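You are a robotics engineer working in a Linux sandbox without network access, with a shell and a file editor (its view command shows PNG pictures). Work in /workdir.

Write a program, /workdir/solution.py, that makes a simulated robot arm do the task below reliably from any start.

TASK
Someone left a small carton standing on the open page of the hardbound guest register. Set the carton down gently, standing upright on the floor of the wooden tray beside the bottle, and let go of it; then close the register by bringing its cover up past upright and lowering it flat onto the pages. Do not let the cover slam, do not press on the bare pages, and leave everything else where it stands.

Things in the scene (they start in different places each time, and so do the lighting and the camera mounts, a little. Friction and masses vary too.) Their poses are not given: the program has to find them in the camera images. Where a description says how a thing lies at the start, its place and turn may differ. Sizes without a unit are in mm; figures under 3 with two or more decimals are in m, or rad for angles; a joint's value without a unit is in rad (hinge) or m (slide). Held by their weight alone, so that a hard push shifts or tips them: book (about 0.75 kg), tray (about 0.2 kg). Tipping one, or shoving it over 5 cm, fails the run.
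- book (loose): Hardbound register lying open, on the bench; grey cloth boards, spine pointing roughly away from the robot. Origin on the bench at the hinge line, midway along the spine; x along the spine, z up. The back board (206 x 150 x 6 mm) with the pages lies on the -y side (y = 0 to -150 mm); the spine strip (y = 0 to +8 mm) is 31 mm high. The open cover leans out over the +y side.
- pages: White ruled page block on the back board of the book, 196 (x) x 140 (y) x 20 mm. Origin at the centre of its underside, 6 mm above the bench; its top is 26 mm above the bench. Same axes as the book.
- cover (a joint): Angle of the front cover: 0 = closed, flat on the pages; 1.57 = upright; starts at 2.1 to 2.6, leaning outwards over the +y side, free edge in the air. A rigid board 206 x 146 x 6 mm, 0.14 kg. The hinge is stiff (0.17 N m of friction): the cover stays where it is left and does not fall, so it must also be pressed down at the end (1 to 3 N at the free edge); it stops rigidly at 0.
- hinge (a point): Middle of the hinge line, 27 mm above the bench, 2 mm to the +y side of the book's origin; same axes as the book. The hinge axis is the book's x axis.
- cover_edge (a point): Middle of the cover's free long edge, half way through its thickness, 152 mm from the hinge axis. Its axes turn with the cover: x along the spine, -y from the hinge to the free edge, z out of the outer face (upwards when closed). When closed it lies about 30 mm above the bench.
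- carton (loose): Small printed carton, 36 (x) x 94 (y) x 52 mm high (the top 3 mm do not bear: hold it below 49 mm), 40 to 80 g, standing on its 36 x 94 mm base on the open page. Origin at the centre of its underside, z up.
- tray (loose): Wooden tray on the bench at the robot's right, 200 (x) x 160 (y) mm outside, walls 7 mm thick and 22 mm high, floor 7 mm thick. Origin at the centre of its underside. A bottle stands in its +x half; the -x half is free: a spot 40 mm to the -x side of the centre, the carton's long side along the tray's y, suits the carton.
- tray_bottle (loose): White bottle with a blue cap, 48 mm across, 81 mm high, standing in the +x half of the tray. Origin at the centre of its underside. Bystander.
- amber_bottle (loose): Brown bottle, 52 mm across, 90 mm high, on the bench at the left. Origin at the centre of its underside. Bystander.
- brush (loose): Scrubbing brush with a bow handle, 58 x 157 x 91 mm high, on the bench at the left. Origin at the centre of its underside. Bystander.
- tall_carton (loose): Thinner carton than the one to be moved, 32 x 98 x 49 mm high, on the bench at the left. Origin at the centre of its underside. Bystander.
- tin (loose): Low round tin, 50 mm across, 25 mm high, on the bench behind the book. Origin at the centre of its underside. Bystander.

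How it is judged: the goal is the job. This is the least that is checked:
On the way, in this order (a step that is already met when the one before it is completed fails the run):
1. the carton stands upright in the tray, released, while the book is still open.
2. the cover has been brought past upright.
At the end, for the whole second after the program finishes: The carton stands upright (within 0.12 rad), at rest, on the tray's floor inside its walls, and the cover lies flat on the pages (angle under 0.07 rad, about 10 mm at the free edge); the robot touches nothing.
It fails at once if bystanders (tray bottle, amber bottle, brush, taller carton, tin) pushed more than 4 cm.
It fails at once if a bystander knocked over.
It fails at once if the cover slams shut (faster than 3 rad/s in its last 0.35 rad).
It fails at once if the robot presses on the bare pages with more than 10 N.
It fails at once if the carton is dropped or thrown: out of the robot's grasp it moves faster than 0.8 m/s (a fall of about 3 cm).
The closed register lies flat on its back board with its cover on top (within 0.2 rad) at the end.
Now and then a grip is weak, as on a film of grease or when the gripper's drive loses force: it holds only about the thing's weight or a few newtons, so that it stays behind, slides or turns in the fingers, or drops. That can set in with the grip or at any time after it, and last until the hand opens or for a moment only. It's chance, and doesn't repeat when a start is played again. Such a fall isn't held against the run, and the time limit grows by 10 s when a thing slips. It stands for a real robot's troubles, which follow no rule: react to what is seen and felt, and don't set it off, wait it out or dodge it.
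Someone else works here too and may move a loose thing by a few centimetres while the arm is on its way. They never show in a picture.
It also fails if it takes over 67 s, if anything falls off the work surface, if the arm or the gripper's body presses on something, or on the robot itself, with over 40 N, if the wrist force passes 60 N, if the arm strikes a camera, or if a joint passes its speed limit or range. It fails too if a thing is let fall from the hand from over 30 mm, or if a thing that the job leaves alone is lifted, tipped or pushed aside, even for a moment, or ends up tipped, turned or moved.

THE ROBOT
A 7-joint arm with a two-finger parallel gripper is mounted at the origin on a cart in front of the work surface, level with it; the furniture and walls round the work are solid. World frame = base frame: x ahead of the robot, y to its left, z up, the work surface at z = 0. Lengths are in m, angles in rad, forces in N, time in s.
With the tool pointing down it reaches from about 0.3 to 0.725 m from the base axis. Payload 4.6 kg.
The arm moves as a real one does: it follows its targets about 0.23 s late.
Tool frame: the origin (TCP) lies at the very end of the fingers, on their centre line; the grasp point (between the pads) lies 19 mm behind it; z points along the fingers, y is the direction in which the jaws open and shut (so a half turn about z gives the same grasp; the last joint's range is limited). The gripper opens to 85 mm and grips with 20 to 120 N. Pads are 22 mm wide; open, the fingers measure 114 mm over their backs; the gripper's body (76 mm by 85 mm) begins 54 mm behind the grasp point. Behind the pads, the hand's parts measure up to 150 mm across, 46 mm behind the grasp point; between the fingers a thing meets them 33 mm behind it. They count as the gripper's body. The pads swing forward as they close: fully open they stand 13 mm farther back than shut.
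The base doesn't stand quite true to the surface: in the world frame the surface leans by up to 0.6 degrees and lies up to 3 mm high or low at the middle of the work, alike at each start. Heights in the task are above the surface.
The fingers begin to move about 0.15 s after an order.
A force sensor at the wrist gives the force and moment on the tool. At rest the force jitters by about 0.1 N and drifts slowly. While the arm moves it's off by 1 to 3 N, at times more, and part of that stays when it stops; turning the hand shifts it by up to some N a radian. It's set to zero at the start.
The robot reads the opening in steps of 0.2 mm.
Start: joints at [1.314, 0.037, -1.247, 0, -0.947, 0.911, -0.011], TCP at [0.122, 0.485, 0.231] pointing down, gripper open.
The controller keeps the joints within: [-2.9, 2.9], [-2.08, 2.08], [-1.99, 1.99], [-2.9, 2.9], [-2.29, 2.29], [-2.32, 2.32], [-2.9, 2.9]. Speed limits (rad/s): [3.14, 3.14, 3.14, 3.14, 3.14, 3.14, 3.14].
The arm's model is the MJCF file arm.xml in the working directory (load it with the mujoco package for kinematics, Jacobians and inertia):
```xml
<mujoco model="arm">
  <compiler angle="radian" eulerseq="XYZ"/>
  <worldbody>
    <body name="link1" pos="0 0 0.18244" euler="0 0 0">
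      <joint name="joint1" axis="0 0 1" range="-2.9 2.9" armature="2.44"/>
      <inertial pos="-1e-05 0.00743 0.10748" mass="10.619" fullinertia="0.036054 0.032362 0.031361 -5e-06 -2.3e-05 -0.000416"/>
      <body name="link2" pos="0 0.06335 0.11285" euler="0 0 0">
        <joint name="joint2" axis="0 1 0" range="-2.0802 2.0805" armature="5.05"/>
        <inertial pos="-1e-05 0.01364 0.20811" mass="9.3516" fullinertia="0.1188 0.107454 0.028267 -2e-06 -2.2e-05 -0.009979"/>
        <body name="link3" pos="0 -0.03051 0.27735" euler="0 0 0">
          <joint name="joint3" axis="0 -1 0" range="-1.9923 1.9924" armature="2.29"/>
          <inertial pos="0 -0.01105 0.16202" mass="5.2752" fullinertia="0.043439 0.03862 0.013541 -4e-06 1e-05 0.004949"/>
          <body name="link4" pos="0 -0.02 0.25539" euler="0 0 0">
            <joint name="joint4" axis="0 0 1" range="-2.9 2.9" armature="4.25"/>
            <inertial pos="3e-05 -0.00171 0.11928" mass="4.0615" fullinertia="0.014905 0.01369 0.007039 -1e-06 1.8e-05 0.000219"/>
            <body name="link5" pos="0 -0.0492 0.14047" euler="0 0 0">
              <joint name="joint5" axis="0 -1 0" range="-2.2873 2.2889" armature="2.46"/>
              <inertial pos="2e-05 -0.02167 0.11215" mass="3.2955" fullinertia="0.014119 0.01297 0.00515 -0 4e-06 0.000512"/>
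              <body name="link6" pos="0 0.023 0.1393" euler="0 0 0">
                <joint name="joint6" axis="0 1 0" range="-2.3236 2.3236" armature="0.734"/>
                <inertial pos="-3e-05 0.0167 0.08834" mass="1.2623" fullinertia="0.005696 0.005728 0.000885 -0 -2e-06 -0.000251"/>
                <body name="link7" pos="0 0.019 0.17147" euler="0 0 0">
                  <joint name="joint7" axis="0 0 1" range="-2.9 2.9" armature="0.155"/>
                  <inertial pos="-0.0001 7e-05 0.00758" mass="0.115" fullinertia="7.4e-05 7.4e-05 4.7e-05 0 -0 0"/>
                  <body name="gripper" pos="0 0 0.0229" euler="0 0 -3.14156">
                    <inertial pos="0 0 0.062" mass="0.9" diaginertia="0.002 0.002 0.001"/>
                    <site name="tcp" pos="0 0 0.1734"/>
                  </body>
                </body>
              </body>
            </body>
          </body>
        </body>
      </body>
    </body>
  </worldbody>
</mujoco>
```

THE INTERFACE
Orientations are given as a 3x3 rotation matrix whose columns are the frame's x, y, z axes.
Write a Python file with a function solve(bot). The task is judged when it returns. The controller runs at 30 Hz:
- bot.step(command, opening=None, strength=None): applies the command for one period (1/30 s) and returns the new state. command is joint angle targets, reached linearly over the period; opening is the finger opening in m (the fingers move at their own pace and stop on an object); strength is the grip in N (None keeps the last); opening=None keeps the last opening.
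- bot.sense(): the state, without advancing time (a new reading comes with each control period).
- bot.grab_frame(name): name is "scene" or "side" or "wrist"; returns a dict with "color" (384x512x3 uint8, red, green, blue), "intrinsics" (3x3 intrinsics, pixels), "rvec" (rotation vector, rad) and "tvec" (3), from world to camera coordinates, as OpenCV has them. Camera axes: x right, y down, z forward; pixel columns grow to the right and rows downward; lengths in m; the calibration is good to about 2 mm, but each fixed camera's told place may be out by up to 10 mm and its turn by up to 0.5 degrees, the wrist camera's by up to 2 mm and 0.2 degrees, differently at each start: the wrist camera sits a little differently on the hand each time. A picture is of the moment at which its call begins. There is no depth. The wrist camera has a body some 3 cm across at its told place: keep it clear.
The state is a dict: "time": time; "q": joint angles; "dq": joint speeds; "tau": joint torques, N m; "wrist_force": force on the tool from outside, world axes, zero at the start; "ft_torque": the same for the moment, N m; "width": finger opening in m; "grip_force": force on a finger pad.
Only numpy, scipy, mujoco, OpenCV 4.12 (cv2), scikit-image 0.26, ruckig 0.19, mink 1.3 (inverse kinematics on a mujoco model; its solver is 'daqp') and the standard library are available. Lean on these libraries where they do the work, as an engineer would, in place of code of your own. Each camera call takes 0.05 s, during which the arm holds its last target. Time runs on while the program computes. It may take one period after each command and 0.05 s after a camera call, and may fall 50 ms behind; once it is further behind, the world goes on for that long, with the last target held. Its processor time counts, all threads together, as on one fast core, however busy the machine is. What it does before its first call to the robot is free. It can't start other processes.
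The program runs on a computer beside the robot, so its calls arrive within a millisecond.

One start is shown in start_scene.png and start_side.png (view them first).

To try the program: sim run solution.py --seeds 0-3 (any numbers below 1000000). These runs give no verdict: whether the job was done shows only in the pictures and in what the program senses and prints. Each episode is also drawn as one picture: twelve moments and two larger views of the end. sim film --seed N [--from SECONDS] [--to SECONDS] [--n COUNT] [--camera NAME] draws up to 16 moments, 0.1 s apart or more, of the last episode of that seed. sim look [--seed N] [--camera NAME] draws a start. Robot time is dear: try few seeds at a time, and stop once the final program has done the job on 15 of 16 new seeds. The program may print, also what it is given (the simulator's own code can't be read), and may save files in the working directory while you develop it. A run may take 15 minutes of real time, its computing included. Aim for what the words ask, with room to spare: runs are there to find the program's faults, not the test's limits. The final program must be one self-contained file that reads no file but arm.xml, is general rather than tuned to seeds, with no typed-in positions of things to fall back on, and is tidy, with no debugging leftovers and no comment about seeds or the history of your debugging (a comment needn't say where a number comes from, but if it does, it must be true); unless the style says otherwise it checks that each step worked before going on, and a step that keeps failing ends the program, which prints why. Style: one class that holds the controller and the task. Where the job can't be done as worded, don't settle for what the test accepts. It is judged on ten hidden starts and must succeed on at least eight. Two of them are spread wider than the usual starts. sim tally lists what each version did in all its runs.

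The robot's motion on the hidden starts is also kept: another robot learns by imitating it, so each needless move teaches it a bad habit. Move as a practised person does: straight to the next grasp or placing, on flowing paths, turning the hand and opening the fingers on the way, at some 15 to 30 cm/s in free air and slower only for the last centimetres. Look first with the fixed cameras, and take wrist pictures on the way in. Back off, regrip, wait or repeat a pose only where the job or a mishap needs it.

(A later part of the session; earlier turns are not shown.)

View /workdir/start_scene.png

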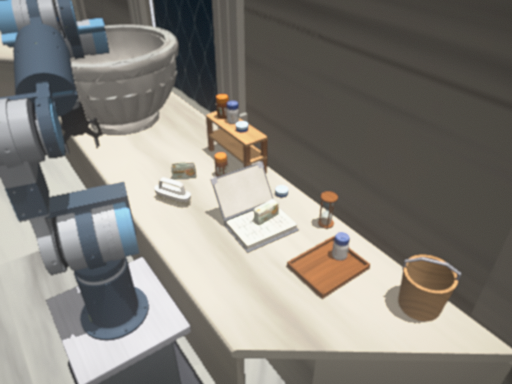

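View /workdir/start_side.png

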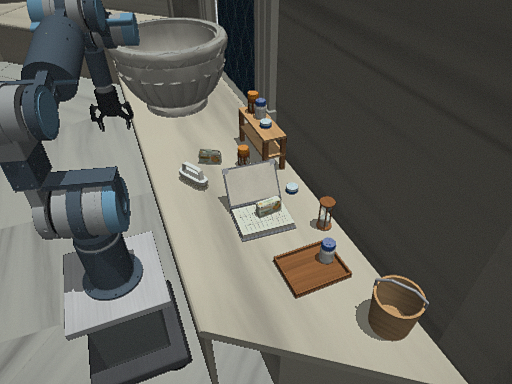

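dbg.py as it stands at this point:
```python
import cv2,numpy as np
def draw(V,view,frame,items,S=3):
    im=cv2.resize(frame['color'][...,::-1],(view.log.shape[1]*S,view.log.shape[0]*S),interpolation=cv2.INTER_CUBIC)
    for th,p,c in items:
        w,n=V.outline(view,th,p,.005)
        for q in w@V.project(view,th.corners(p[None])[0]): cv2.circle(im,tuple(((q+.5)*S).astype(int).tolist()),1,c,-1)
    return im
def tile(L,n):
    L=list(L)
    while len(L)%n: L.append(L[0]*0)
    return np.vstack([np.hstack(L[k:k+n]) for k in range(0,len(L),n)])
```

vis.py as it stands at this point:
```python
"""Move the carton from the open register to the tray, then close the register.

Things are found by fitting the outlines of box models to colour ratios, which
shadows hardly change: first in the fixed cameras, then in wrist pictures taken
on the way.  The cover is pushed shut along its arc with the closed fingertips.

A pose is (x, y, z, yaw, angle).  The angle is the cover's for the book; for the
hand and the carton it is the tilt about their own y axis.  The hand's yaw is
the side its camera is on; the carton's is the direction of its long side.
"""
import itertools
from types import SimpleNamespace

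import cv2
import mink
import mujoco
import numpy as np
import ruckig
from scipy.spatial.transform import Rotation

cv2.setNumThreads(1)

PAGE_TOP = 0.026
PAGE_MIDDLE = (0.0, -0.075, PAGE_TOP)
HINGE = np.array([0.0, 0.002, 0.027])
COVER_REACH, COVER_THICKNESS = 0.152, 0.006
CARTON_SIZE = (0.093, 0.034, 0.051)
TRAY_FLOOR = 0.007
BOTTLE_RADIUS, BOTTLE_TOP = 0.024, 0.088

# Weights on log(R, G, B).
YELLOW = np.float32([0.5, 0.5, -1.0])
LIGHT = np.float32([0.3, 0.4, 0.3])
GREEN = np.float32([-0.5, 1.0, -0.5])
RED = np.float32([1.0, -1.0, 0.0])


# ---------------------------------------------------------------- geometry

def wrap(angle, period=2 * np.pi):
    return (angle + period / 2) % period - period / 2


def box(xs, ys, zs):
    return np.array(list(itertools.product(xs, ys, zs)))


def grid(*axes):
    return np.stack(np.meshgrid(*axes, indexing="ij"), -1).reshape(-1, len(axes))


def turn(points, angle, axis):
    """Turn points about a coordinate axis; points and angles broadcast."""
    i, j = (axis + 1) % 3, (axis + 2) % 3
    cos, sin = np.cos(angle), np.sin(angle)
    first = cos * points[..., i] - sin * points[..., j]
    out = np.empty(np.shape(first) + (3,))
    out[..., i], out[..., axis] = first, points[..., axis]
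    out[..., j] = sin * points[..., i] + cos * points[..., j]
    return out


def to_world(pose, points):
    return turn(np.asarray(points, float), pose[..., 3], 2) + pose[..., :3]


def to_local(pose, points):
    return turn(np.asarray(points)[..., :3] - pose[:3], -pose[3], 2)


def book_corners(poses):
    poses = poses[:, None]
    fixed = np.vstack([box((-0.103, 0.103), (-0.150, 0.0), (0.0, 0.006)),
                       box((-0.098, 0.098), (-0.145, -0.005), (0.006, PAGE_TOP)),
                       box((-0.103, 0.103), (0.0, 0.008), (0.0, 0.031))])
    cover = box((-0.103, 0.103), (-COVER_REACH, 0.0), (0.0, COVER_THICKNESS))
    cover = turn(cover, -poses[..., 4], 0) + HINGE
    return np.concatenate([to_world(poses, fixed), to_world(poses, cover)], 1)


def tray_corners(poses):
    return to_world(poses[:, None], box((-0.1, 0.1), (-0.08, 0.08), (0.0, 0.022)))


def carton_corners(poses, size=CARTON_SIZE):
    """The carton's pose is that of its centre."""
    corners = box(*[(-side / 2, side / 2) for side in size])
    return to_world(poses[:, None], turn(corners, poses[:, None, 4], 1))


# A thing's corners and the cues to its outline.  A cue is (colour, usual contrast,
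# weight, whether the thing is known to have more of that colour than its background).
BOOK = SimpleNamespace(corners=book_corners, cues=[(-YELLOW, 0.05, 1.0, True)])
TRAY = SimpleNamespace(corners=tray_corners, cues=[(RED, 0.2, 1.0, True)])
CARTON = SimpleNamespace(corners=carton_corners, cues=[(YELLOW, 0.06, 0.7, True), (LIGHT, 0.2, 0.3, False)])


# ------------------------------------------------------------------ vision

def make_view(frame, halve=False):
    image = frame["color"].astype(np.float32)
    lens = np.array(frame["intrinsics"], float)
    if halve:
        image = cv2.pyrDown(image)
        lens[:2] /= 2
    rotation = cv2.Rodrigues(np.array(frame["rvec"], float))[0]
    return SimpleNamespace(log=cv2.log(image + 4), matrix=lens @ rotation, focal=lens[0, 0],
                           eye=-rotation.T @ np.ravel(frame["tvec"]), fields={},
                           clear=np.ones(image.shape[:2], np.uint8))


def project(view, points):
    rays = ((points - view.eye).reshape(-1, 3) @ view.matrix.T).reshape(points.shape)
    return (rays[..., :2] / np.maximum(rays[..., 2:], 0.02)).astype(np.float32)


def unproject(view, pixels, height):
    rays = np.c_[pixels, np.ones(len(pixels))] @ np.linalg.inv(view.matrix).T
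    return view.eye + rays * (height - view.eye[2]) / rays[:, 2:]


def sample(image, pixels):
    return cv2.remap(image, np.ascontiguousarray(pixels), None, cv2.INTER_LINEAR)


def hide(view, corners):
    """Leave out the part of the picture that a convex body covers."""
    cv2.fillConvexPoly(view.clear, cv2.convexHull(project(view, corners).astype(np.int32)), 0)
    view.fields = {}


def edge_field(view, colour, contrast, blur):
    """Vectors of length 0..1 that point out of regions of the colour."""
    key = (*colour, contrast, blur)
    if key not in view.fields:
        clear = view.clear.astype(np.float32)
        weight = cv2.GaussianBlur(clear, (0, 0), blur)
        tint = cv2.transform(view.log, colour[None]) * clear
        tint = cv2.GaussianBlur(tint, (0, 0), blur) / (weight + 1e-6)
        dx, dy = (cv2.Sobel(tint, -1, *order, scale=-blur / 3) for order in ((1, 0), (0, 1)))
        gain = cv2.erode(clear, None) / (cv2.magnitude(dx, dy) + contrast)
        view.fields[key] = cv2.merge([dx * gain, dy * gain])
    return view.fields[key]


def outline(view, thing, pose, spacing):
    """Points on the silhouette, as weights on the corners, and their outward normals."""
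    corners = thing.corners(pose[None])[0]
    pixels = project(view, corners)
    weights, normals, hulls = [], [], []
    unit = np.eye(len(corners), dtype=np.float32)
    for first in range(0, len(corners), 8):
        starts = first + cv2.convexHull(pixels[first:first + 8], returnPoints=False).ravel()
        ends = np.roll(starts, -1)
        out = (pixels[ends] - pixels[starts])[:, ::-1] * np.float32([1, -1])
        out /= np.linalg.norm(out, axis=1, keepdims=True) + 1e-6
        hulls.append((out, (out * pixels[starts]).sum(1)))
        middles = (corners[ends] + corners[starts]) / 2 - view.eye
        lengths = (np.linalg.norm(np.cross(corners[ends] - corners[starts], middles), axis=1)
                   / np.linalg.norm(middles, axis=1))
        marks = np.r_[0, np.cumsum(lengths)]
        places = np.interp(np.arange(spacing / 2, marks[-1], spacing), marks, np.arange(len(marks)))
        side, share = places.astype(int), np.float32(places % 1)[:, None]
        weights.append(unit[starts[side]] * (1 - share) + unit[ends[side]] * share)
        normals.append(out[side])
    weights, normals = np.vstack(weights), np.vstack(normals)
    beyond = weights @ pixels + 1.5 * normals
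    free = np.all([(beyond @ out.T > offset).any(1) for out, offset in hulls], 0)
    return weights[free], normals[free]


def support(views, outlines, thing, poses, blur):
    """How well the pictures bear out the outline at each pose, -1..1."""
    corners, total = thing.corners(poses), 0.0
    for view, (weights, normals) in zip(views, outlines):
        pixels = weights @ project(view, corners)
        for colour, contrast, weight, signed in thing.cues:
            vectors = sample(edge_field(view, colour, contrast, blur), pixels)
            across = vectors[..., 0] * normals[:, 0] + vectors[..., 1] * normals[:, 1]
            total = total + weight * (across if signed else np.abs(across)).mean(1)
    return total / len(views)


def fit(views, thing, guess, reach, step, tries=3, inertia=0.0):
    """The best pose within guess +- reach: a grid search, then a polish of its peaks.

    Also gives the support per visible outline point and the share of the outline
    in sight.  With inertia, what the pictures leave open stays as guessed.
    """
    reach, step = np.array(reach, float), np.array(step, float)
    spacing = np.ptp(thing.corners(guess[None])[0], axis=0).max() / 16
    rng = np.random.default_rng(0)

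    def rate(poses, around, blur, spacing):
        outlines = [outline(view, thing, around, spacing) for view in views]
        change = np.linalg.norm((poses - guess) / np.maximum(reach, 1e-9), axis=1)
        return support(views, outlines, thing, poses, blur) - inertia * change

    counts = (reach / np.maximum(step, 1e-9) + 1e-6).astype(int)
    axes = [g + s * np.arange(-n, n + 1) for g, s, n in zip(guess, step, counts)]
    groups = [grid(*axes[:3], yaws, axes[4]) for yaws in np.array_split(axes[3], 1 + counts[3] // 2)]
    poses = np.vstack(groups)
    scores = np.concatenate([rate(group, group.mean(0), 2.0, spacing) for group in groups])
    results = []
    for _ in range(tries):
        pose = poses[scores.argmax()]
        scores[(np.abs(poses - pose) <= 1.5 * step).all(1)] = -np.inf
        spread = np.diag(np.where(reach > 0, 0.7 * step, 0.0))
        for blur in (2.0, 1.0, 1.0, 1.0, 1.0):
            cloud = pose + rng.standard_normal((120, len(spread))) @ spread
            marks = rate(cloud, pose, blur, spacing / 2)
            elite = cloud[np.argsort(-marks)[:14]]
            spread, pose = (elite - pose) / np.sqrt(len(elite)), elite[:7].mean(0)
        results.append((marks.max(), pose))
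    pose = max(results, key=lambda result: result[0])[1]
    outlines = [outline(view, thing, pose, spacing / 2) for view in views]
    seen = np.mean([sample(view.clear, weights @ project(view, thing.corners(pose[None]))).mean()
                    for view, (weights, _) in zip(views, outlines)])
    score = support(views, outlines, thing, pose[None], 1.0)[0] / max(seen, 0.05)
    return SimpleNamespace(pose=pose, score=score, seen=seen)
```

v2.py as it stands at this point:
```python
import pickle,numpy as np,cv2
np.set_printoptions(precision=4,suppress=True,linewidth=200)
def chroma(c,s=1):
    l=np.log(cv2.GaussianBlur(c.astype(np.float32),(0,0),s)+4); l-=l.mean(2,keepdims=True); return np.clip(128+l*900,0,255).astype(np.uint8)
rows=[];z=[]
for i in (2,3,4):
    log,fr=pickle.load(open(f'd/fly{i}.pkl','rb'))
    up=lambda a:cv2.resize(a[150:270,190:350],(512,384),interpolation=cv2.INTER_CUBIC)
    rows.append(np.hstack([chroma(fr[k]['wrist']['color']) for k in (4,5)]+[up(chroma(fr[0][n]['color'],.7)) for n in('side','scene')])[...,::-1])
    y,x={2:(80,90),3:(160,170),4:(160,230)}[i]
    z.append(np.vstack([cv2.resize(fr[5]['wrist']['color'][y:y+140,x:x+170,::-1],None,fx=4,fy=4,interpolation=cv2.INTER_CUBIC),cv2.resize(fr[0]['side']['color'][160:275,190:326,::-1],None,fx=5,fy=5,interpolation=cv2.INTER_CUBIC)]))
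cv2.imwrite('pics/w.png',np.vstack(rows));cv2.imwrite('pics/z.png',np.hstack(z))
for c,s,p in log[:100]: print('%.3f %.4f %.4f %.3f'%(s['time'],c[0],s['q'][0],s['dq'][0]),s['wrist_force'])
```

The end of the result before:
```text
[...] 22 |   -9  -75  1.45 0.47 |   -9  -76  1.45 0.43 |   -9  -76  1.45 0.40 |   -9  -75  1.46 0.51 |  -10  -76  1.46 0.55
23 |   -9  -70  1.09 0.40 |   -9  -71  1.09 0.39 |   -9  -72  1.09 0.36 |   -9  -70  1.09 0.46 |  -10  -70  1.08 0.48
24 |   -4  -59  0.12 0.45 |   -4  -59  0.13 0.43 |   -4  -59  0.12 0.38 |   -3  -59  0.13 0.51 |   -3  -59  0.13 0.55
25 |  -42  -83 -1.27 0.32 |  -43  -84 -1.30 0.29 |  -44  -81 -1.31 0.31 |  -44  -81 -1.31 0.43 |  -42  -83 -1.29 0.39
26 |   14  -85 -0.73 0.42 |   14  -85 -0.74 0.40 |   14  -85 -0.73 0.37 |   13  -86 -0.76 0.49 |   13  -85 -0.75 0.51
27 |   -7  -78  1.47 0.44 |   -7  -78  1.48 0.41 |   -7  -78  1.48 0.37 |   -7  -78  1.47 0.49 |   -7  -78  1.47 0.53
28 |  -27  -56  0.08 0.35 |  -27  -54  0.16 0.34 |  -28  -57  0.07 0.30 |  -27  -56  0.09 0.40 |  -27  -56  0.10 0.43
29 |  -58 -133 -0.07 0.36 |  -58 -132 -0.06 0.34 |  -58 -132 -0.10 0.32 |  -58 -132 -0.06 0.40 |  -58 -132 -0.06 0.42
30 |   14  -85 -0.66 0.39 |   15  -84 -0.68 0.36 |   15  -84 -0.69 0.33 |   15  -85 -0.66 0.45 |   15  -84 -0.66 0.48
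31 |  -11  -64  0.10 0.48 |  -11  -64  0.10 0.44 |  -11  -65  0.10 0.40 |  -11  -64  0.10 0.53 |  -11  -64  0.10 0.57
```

```bash
cd /workdir; python - <<'E'
s=open('vis.py').read()
s=s.replace("GREEN = np.float32([-0.5, 1.0, -0.5])\n","").replace("[(YELLOW, 0.06, 0.7, True), (LIGHT, 0.2, 0.3, False)]","[(YELLOW, 0.04, 0.65, True), (LIGHT, 0.2, 0.35, False)]")
s=s.replace('''
# Weights on log''','''TRAY_INSIDE = np.array([0.093, 0.073])
BYSTANDER_TOP = 0.09

PERIOD, SHUTTER = 1 / 30, 0.05
PAD_HALF_WIDTH = 0.011
GRIP_DEPTH = 0.011              # fingertips below the carton's centre
GRIP_FORCE = 40.0
FAST, NEAR, CREEP = 0.28, 0.10, 0.012
TURN_LENGTH = 0.16              # metres of path that a radian of turn counts for
TOUCH_FORCE, BUMP_FORCE = 2.5, 9.0
ATTEMPTS = 4

# Weights on log''')
a=s.index('def fit(')
s=s[:a]+'''def search(rate, guess, reach, step, tries, inertia):
    """The best pose within guess +- reach: a grid search, then a polish of its peaks.

    rate(poses, blur) scores a batch of like poses.  With inertia, what the
    pictures leave open stays as guessed.
    """
    reach, step = np.array(reach, float), np.array(step, float)
    rng = np.random.default_rng(0)

    def merit(poses, blur):
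        change = np.linalg.norm((poses - guess) / np.maximum(reach, 1e-9), axis=1)
        return rate(poses, blur) - inertia * change

    counts = (reach / np.maximum(step, 1e-9) + 1e-6).astype(int)
    axes = [g + s * np.arange(-n, n + 1) for g, s, n in zip(guess, step, counts)]
    groups = [grid(*axes[:3], yaws, axes[4]) for yaws in np.array_split(axes[3], 1 + counts[3] // 2)]
    poses = np.vstack(groups)
    scores = np.concatenate([merit(group, 2.0) for group in groups])
    results = []
    for _ in range(tries):
        pose = poses[scores.argmax()]
        scores[(np.abs(poses - pose) <= 1.5 * step).all(1)] = -np.inf
        spread = np.diag(0.7 * step)
        for blur in (2.0, 1.0, 1.0, 1.0, 1.0):
            cloud = pose + rng.standard_normal((120, len(spread))) @ spread
            marks = merit(cloud, blur)
            elite = cloud[np.argsort(-marks)[:14]]
            spread, pose = (elite - pose) / np.sqrt(len(elite)), elite[:7].mean(0)
        results.append((marks.max(), pose))
    return max(results, key=lambda result: result[0])[1]


def fit_outline(views, thing, guess, reach, step, tries=2, inertia=0.0):
    """A thing's pose, the support for its visible outline, and the share of it in sight."""
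    spacing = np.ptp(thing.corners(guess[None])[0], axis=0).max() / 32

    def rate(poses, blur):
        outlines = [outline(view, thing, poses.mean(0), spacing * blur) for view in views]
        return support(views, outlines, thing, poses, blur)

    pose = search(rate, guess, reach, step, tries, inertia)
    seen = np.mean([sample(view.clear, outline(view, thing, pose, spacing)[0]
                           @ project(view, thing.corners(pose[None]))).mean() for view in views])
    return SimpleNamespace(pose=pose, score=rate(pose[None], 1.0)[0] / max(seen, 0.05), seen=seen)


def read_label(view, poses, blur):
    """The colours on the carton's top at each pose, and which of them are in sight."""
    if blur not in view.fields:
        tints = cv2.transform(view.log, np.array([YELLOW, 1.5 * RED]))
        view.fields[blur] = cv2.GaussianBlur(tints * view.clear[..., None], (0, 0), 1.5 * blur)
    points = LABEL_POINTS[::int(blur) ** 2]
    pixels = project(view, to_world(poses[:, None], turn(points, poses[:, None, 4], 1)))
    return sample(view.fields[blur], pixels), sample(view.clear, pixels)


def fit_label(view, label, guess, reach, step, tries=2, inertia=0.0):
    """The carton's pose by the print on its top, and the correlation with that print."""
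    def rate(poses, blur):
        colours, seen = read_label(view, poses, blur)
        seen, count = seen.astype(np.float32), seen.sum(1, keepdims=True) + np.float32(1e-6)
        pair = [c.view(np.complex64)[..., 0] * seen for c in (colours, label[blur])]
        found, known = (c - seen * c.sum(1, keepdims=True) / count for c in pair)
        size = np.linalg.norm(found, axis=1) * np.linalg.norm(known, axis=1) + 1e-3
        return (found * known.conj()).real.sum(1) / size * np.minimum(1, seen.mean(1) / 0.5)

    pose = search(rate, guess, reach, step, tries, inertia)
    return SimpleNamespace(pose=pose, score=rate(pose[None], 1.0)[0])


def find_bottle(views, tray):
    """The middle of the blue cap, in the tray's frame; None if it is not seen."""
    places = grid(np.arange(-0.02, 0.12, 0.003), np.arange(-0.1, 0.1, 0.003), [BOTTLE_TOP - 0.01])
    blue = np.all([sample(view.log, project(view, to_world(tray, places)[None]))[0] @ YELLOW < -0.15
                   for view in views], 0)
    return places[blue].mean(0) if blue.sum() > 50 else None


def find_clutter(view, book):
    """Places behind the cover where something tall may stand: white or amber, not bench."""
    places = to_world(book, grid(np.arange(-0.15, 0.15, 0.004), np.arange(0.08, 0.28, 0.004),
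                                 [BYSTANDER_TOP - 0.005]))
    pixels = project(view, places[None])
    cover = cv2.convexHull(project(view, book_corners(book[None])[0, -8:]))
    in_sight = np.array([cv2.pointPolygonTest(cover, p, True) < -2 for p in pixels[0].tolist()])
    tint = sample(view.log, pixels)[0] @ YELLOW
    tint -= np.median(tint[in_sight])
    return places[in_sight & ((tint < -0.035) | (tint > 0.6))]


# -------------------------------------------------------------- the robot

class RegisterCloser:
    """The arm's controller and the task."""

    def __init__(self, bot):
        self.bot = bot
        model = mujoco.MjModel.from_xml_path("arm.xml")
        self.target, self.actual = mink.Configuration(model), mink.Configuration(model)
        self.reach = mink.FrameTask("tcp", "site", position_cost=1.0, orientation_cost=0.3)
        self.posture = mink.PostureTask(model, 1e-3 * np.array([0.1, 2, 2, 1, 2, 2, 0.1]))
        self.limits = [mink.ConfigurationLimit(model, min_distance_from_limits=0.05),
                       mink.VelocityLimit(model, {f"joint{i}": 2.6 for i in range(1, 8)})]
        self.state = bot.sense()
        self.target.update(self.state["q"])
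        self.posture.set_target(self.state["q"])
        self.command = self.hand()
        self.forces = [self.state["wrist_force"]]
        self.opening = None
        self.book = self.tray = self.carton = self.bottle = self.clutter = None
        self.label = None       # the print on the carton's top, learnt on the way in
        self.sag = 0.0          # how much lower the carton hangs than when it was gripped

    # ---- motion

    def hand(self):
        """The hand's measured pose."""
        self.actual.update(self.state["q"])
        frame = self.actual.get_transform_frame_to_world("tcp", "site")
        axes = frame.rotation().as_matrix()
        about = self.state["q"][0] - self.state["q"][6]
        yaw = about + wrap(np.arctan2(axes[0, 1], -axes[1, 1]) - about)
        return np.r_[frame.translation(), yaw, np.arctan2(-axes[2, 0], -axes[2, 2])]

    def step(self, pose):
        axes = Rotation.from_euler("ZYX", [pose[3], pose[4], np.pi]).as_matrix()
        self.reach.set_target(mink.SE3.from_rotation_and_translation(mink.SO3.from_matrix(axes), pose[:3]))
        for _ in range(2):
            speeds = mink.solve_ik(self.target, [self.reach, self.posture], PERIOD / 2, "daqp",
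                                   damping=1e-4, limits=self.limits)
            self.target.integrate_inplace(speeds, PERIOD / 2)
        self.command = pose
        self.state = self.bot.step(self.target.q, self.opening, GRIP_FORCE)
        self.forces = self.forces[-24:] + [self.state["wrist_force"]]

    def felt(self):
        """The recent change in the force on the hand, free of the sensor's slow errors."""
        return np.mean(self.forces[-2:], 0) - np.median(self.forces[:15], 0)

    @staticmethod
    def plan(points, speeds):
        """Round off a route.  Gives distances, weights on its points, and speed limits."""
        scale = np.array([1, 1, 1, TURN_LENGTH, TURN_LENGTH])
        legs = np.linalg.norm(np.diff(points * scale, axis=0), axis=1) + 1e-9
        cuts = np.minimum(0.5, 0.1 / legs)
        unit = np.eye(len(points))
        u = np.linspace(0, 1, 24)[:, None]
        rows = [unit[:1]]
        for i in range(1, len(legs)):
            rows.append(unit[i] + (1 - u) ** 2 * cuts[i - 1] * (unit[i - 1] - unit[i])
                        + u ** 2 * cuts[i] * (unit[i + 1] - unit[i]))
        rows = np.vstack(rows + [unit[-1:]])
        marks = np.r_[0, np.cumsum(np.linalg.norm(np.diff(rows @ points * scale, axis=0), axis=1) + 1e-9)]
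        along = np.linspace(0, marks[-1], 3 + int(marks[-1] / 0.002))
        weights = make_interp_spline(marks, rows, k=1)
        bend = np.gradient(np.gradient(weights(along) @ points * scale, along, axis=0), along, axis=0)
        leg = np.minimum(weights(along) @ np.arange(len(points)), len(legs) - 1).astype(int)
        limit = np.minimum(np.array(speeds)[leg], np.sqrt(0.9 / (np.linalg.norm(bend, axis=1) + 1e-9)))
        braking = 2 * 0.4 * along
        limit = np.sqrt(np.minimum.accumulate((limit ** 2 + braking)[::-1])[::-1] - braking)
        return along, weights, limit

    def glide(self, route, speeds, look=None, when=None, stop=None):
        """Move along a route without halting, and say why the move ended.

        route() gives the poses to pass by from what is known by then, and speeds
        the limit on the leg to each.  While when(progress) holds, look() is called
        a few times a second; progress counts legs.  look() and stop(progress) end
        the move by returning a reason.
        """
        points = np.vstack([self.command, route()])
        wanted = points.copy()
        along, weights, limit = self.plan(points, speeds)
        timer, motion, profile = ruckig.Ruckig(1), ruckig.InputParameter(1), ruckig.Trajectory(1)
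        motion.target_position, motion.max_acceleration, motion.max_jerk = [along[-1]], [0.7], [6.0]
        self.state = self.bot.sense()
        clock, last_look, progress = self.state["time"], -np.inf, 0.0
        while True:
            now = self.bot.sense()["time"]
            due = look is not None and now - last_look > 0.22 and when(progress)
            # The target stands still during a picture, so it is sent half of that ahead.
            elapsed = np.clip(now + PERIOD + due * SHUTTER / 2 - clock, 0.01, 2 * PERIOD)
            clock = max(clock + elapsed, now + PERIOD)
            # A change of route is eased in, and holds up the advance while it is large.
            shift = np.abs((wanted - points) * [1, 1, 1, 0.07, 0.07])[int(progress) + 1:].max(initial=0)
            points += (wanted - points) * elapsed * min(6.0, 0.1 / (shift + 1e-9))
            ahead = motion.current_position[0] + np.array([0, 0.12]) * motion.current_velocity[0]
            motion.max_velocity = [np.interp(ahead, along, limit).min() / (1 + (shift / 0.018) ** 4)]
            timer.calculate(motion, profile)
            motion.current_position, motion.current_velocity, motion.current_acceleration = \\
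                profile.at_time(min(elapsed, profile.duration))
            blend = weights(min(motion.current_position[0], along[-1]))
            progress = min(blend @ np.arange(len(points)), len(speeds) - 1e-6)
            self.step(blend @ points)
            reason = stop(progress) if stop else None
            if not reason and np.linalg.norm(self.felt()) > BUMP_FORCE \\
                    and np.linalg.norm(self.forces[-1]) > np.linalg.norm(self.forces[-2]) + 1:
                reason = "the hand bumped into something"
            if not reason and due:
                last_look, reason = now, look()
                wanted[1:] = route()
            if reason:
                self.step(self.hand())
                return reason
            if elapsed >= profile.duration and shift < 0.001:
                return ARRIVED

    def hold(self, done, timeout):
        end = self.state["time"] + timeout
        while not done() and self.state["time"] < end:
            self.step(self.command)

    def rise(self, height):
        top = self.command.copy()
        top[2] = max(top[2], height)
        self.glide(lambda: [top], [FAST])

    # ---- looking

    def survey(self):
        """Find the book, the tray and the carton with the fixed cameras."""
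        views = [make_view(self.bot.grab_frame(name)) for name in ("scene", "side")]
        # Both searches cover the bench within the arm's reach; the tray's, the right half.
        rough = fit_outline(views, BOOK, np.array([0.5, 0.05, 0, 0, 2.35]),
                            (0.25, 0.32, 0, 1.05, 0.2), (0.014, 0.014, 0, 0.15, 0.25), tries=5)
        books = [fit_outline([view], BOOK, rough.pose, (0.021, 0.021, 0, 0.1, 0.3),
                             (0.007, 0.007, 0, 0.05, 0.1)) for view in views]
        if min(book.score for book in books) < 0.25:
            raise RuntimeError("the register was not found")
        self.book = np.mean([book.pose for book in books], 0)
        for view, book in zip(views, books):
            view.eye += (self.book - book.pose)[:3]     # makes the two cameras agree
        tray = fit_outline(views, TRAY, np.array([0.5, -0.27, 0, 0, 0]),
                           (0.26, 0.27, 0, 1.4, 0), (0.014, 0.014, 0, 0.2, 0), tries=4)
        self.tray, self.bottle = tray.pose, find_bottle(views, tray.pose)
        if tray.score < 0.3 or self.bottle is None:
            raise RuntimeError("the tray with its bottle was not found")
        self.clutter = find_clutter(views[0], self.book)
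        for view in views:
            hide(view, to_world(self.book, box((-0.095, 0.095), (-0.142, -0.006), [PAGE_TOP])))
            view.clear = 1 - view.clear
        guess = np.r_[to_world(self.book, PAGE_MIDDLE) + [0, 0, CARTON_SIZE[2] / 2], 0, 0]
        carton = fit_outline(views, CARTON, guess, (0.075, 0.065, 0, 1.6, 0),
                             (0.006, 0.006, 0, 0.2, 0), tries=5, inertia=0.01)
        if carton.score < 0.15:
            raise RuntimeError("the carton was not found on the page")
        self.carton = carton.pose

    def wrist_view(self):
        """A wrist picture with the fingers left out."""
        self.state = self.bot.sense()
        view, hand = make_view(self.bot.grab_frame("wrist"), halve=True), self.hand()
        gap = self.state["width"] / 2 - 0.002
        tip = 0.013 * (self.state["width"] / 0.085) ** 2 - 0.003
        finger = np.vstack([box((-0.014, 0.014), (gap, gap + 0.014), [tip]),
                            box((-0.016, 0.016), (gap, gap + 0.024), [tip + 0.04])])
        link = np.vstack([finger[4:], box((-0.022, 0.022), (gap - 0.015, 0.075), [tip + 0.07])])
        for part, side in itertools.product((finger, link), (1, -1)):
            hide(view, to_world(hand, turn(part * [1, side, 1], hand[4], 1)))
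        return view

    def watch_carton(self):
        view = self.wrist_view()
        found = fit_outline([view], CARTON, self.carton, (0.05, 0.05, 0, 0.5, 0),
                            (0.005, 0.005, 0, 0.125, 0), tries=3, inertia=0.03)
        if found.seen > 0.7 and found.score > 0.3:
            self.carton = found.pose
            if found.seen > 0.9:
                self.label = {blur: read_label(view, found.pose[None], blur)[0] for blur in (1.0, 2.0)}

    def watch_tray(self, view):
        found = fit_outline([view], TRAY, self.tray, (0.05, 0.05, 0, 0.24, 0),
                            (0.005, 0.005, 0, 0.06, 0), inertia=0.02)
        if found.seen > 0.2 and found.score > 0.3:
            self.tray = found.pose

    def watch_book(self, view):
        found = fit_outline([view], BOOK, self.book, (0.05, 0.05, 0, 0.24, 0.12),
                            (0.007, 0.007, 0, 0.06, 0.08), inertia=0.02)
        if found.seen > 0.35 and found.score > 0.3:
            self.book = found.pose

    # ---- the carton

    def pick(self):
        """Reach for the carton and grip it.  Gives what went wrong, if anything."""
        about = np.arctan2(self.carton[1], self.carton[0]) - 0.75
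        flip = about + wrap(self.carton[3] - about, np.pi) - self.carton[3]
        start = self.command.copy()

        def route():
            grip = self.carton + [0, 0, -GRIP_DEPTH, flip, 0]
            above = grip + [0, 0, 0.115, 0, 0]
            distance = np.linalg.norm((start - grip)[:2])
            over = above + (start - above) * min(0.5, 0.09 / (distance + 1e-9))
            if distance > 0.2:
                over[2] = HINGE[2] + COVER_REACH + 0.025
            return [over, above, grip + [0, 0, 0.05, 0, 0], grip]

        self.opening = 0.07
        reason = self.glide(route, [FAST, 0.2, 0.15, NEAR], self.watch_carton,
                            lambda progress: 0.8 < progress < 3.6)
        if reason != ARRIVED:
            return reason
        self.hold(lambda: np.linalg.norm((self.hand() - self.command)[:3]) < 0.006, 0.5)
        self.opening = 0.0
        self.hold(lambda: self.state["grip_force"] > GRIP_FORCE / 2, 1.2)
        if abs(self.state["width"] - CARTON_SIZE[1]) > 0.008:
            return "the fingers did not close on the carton"
        return None

    def place(self):
        """Carry the carton to the tray and set it down.  Gives what went wrong, if anything."""
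        start = self.command.copy()
        seat = TRAY_FLOOR + CARTON_SIZE[2] / 2 - GRIP_DEPTH
        held = np.r_[0, 0, GRIP_DEPTH, self.carton[3] - start[3], 0]
        self.sag = 0.0

        def route():
            spot = np.array([np.clip(self.bottle[0] - 0.105, -0.05, -0.04), 0.0, seat + self.sag])
            down = np.r_[to_world(self.tray, spot), self.tray[3] - np.pi / 2, 0]
            lifted, above = start + [0, 0, 0.05, 0, 0], down + [0, 0, 0.055, 0, 0]
            # The carton comes in over the tray's free half, wide of the bottle.
            share = (self.bottle[1] + 0.06) / max(to_local(self.tray, start)[1], 0.01)
            gate = above + (lifted - above) * np.clip(share, 0.2, 0.7)
            local = to_local(self.tray, gate)
            local[0] = min(local[0], self.bottle[0] - 0.09)
            gate[:3] = to_world(self.tray, local)
            return [lifted, gate, above, down + [0, 0, 0.004, 0, 0], down - [0, 0, 0.008, 0, 0]]

        def look():
            view = self.wrist_view()
            found = fit_label(view, self.label, self.hand() + held, (0.004, 0.004, 0.012, 0.03, 0.3),
                              (0.004, 0.004, 0.004, 0.04, 0.15))
            hide(view, carton_corners(found.pose[None], np.add(CARTON_SIZE, 0.008))[0])
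            self.watch_tray(view)

        def stop(progress):
            if self.state["width"] < CARTON_SIZE[1] - 0.012:
                return "the carton slipped out of the fingers"
            return TOUCHED if progress > 3.3 and self.felt()[2] > TOUCH_FORCE else None

        reason = self.glide(route, [0.15, 0.22, 0.2, NEAR, CREEP], look, lambda progress: progress < 3.6, stop)
        if reason != TOUCHED:
            return reason
        self.opening = CARTON_SIZE[1] + 0.02
        self.hold(lambda: self.state["width"] > self.opening - 0.008, 1.0)
        return None

    # ---- the cover

    def push_pose(self, x, angle, lean, overlap):
        """The hand's pose with its fingertips behind the free edge of the cover at an angle."""
        edge = HINGE + turn(np.array([x, -COVER_REACH, COVER_THICKNESS]), -angle, 0)
        corner = edge + turn(np.array([0, overlap, 0]), -min(angle, np.pi / 2 + lean), 0)
        tip = corner + turn(np.array([0, PAD_HALF_WIDTH, 0]), -lean, 0)
        return np.r_[to_world(self.book, tip), self.book[3] - np.pi / 2, -lean]

    def push_place(self, lean):
        """Where along the cover's edge to push: the middle, unless something stands behind it."""
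        tip = to_local(self.book, self.push_pose(0, self.book[4], lean, 0.012))
        if tip[2] > BYSTANDER_TOP + 0.025:
            return 0.0
        places = np.linspace(-0.065, 0.065, 27)
        clutter = to_local(self.book, self.clutter)
        clutter = clutter[clutter[:, 1] < tip[1] + 0.065]
        crowding = np.clip(0.045 - np.abs(clutter[:, :1] - places), 0, None).sum(0)
        return places[np.argmin(crowding + np.abs(places))]

    def close_cover(self):
        """Reach over the cover and push it shut.  Gives what went wrong, if anything."""
        lean = np.clip(self.book[4] - 2.0, 0.2, 0.55)
        x = self.push_place(lean)
        clear = self.command.copy()
        clear[2] = max(clear[2], 0.14)
        shares = np.linspace(1, 0, 13)

        def route():
            first = self.push_pose(x, self.book[4], lean, 0.012)
            out = np.r_[turn(np.array([0, 1.0, 0]), self.book[3], 2), 0, 0]
            up = np.array([0, 0, 1.0, 0, 0])
            over = first - 0.05 * out + 0.065 * up
            over[2] = max(over[2], 0.17)
            arc = [self.push_pose(x, 0.03 + (self.book[4] - 0.06) * share, lean * share, 0.018 - 0.006 * share)
                   for share in shares]
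            return [over, first + 0.026 * out + 0.05 * up, first + 0.016 * out - 0.003 * up,
                    *arc, arc[-1] - 0.012 * up]

        def look():
            self.watch_book(self.wrist_view())

        def stop(progress):
            if progress > 1:
                self.opening = 0.0
            return TOUCHED if progress > len(shares) + 3.5 and self.felt()[2] > 1.5 * TOUCH_FORCE else None

        speeds = [0.2, FAST, 0.2, NEAR, 0.06, NEAR] + [0.16] * (len(shares) - 3) + [NEAR, CREEP]
        reason = self.glide(lambda: [clear, *route()], speeds, look, lambda progress: 0.8 < progress < 3.5, stop)
        self.rise(0.12)
        return None if reason == TOUCHED else reason

    def run(self):
        self.survey()
        for part in (self.pick, self.place, self.close_cover):
            trouble = part()
            if trouble:
                raise RuntimeError(trouble)
        for name in ("wrist", "side", "scene"):
            self.bot.grab_frame(name)


def solve(bot):
    try:
        RegisterCloser(bot).run()
    except RuntimeError as error:
        print("Stopped:", error)
'''
s=s.replace("from scipy.spatial","from scipy.interpolate import make_interp_spline\nfrom scipy.spatial")
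s=s.replace("ATTEMPTS = 4\n",'ATTEMPTS = 4\nARRIVED, TOUCHED = "the move ended without a touch", "touched"\n')
s=s.replace("\n\n\n# ------------------------------------------------------------------ vision","\nLABEL_POINTS = grid(np.linspace(-0.042, 0.042, 28), np.linspace(-0.012, 0.012, 9), [CARTON_SIZE[2] / 2])\n\n\n# ------------------------------------------------------------------ vision")
a=s.index('def unproject');b=s.index('def sample');s=s[:a]+s[b:]
open('solution.py','w').write(s)
E
cat > tail.py <<'E'

import pickle,time
_L={'steps':[],'frames':[],'fits':[]}
class _B:
    def __init__(s,b): s.b=b
    def sense(s): return s.b.sense()
    def step(s,c,o=None,g=None):
        r=s.b.step(c,o,g); _L['steps'].append((np.array(c),o,r)); return r
    def grab_frame(s,n):
        st=s.b.sense(); f=s.b.grab_frame(n); _L['frames'].append((n,st,f)); return f
def _wrapfit(fn,kind):
    def g(*a,**k):
        t=time.process_time(); r=fn(*a,**k)
        nm='label' if kind else {id(BOOK):'book',id(TRAY):'tray'}.get(id(a[1]),'carton')
        v=a[0] if kind else a[0][-1]
        _L['fits'].append((len(_L['frames'])-1,nm,np.array(a[2]),{k:np.copy(x) for k,x in vars(r).items()},time.process_time()-t,v.clear.copy())); return r
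    return g
fit_outline=_wrapfit(fit_outline,0); fit_label=_wrapfit(fit_label,1)
_solve=solve
def solve(bot):
    try: _solve(_B(bot))
    finally:
        tag='%.6f'%_L['frames'][1][2]['tvec'][0]; pickle.dump(_L,open(f'd/r{tag}.pkl','wb')); print('TAG',tag)
E
cat > go.sh <<'E'
cat solution.py $2 tail.py > dev.py; sim run dev.py --seeds $1 > o.txt; grep -v TAG o.txt
python - <<'P'
import re,os
for s,t in re.findall(r'seed (\d+): .*?TAG (\S+)',open('o.txt').read(),re.S): os.rename(f'd/r{t}.pkl',f'd/run{s}.pkl')
P
E
cat > show.py <<'E'
import sys,pickle,solution as V
from solution import *
from dbg import *
np.set_printoptions(precision=4,suppress=True,linewidth=200)
L=pickle.load(open(f'd/run{sys.argv[1]}.pkl','rb')); ims=[]
for k,(n,st,f) in enumerate(L['frames']):
    fs=[x for x in L['fits'] if x[0]==k]
    for _,nm,g,r,t,cl in fs: print(k,n,'%.2f'%st['time'],nm,r['pose'],'sc %.2f seen %.2f  %dms'%(r['score'],r.get('seen',1),t*1e3))
    v=make_view(f,True); im=draw(V,v,f,[({'book':BOOK,'tray':TRAY}.get(x[1],CARTON),x[3]['pose'],(0,0,255)) for x in fs],2)
    if fs and n=='wrist': cv2.drawContours(im,[c*2 for c in cv2.findContours(1-fs[-1][5],0,1)[0]],-1,(0,255,0))
    cv2.putText(im,'%d %.1f'%(k,st['time']),(5,25),0,.9,(255,255,0),2); ims.append(cv2.resize(im,(332,249),interpolation=cv2.INTER_AREA))
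cv2.imwrite('pics/z.png',tile(ims,6))
if len(sys.argv)>2:
    c=mink.Configuration(mujoco.MjModel.from_xml_path('arm.xml'))
    def fk(q): c.update(q); return c.get_transform_frame_to_world('tcp','site').translation()
    for q,o,s in L['steps'][::int(sys.argv[4])]:
        if float(sys.argv[2])<s['time']<float(sys.argv[3]): print('%.2f'%s['time'],'cz %.4f'%fk(q)[2],fk(s['q']),'v %.3f'%(np.linalg.norm(fk(s['q']+s['dq']*.01)-fk(s['q']))*100),np.round(s['wrist_force'],1),'w %.4f g %.1f'%(s['width'],s['grip_force']))
E
time bash go.sh 3; python show.py 3 0 30 3
```

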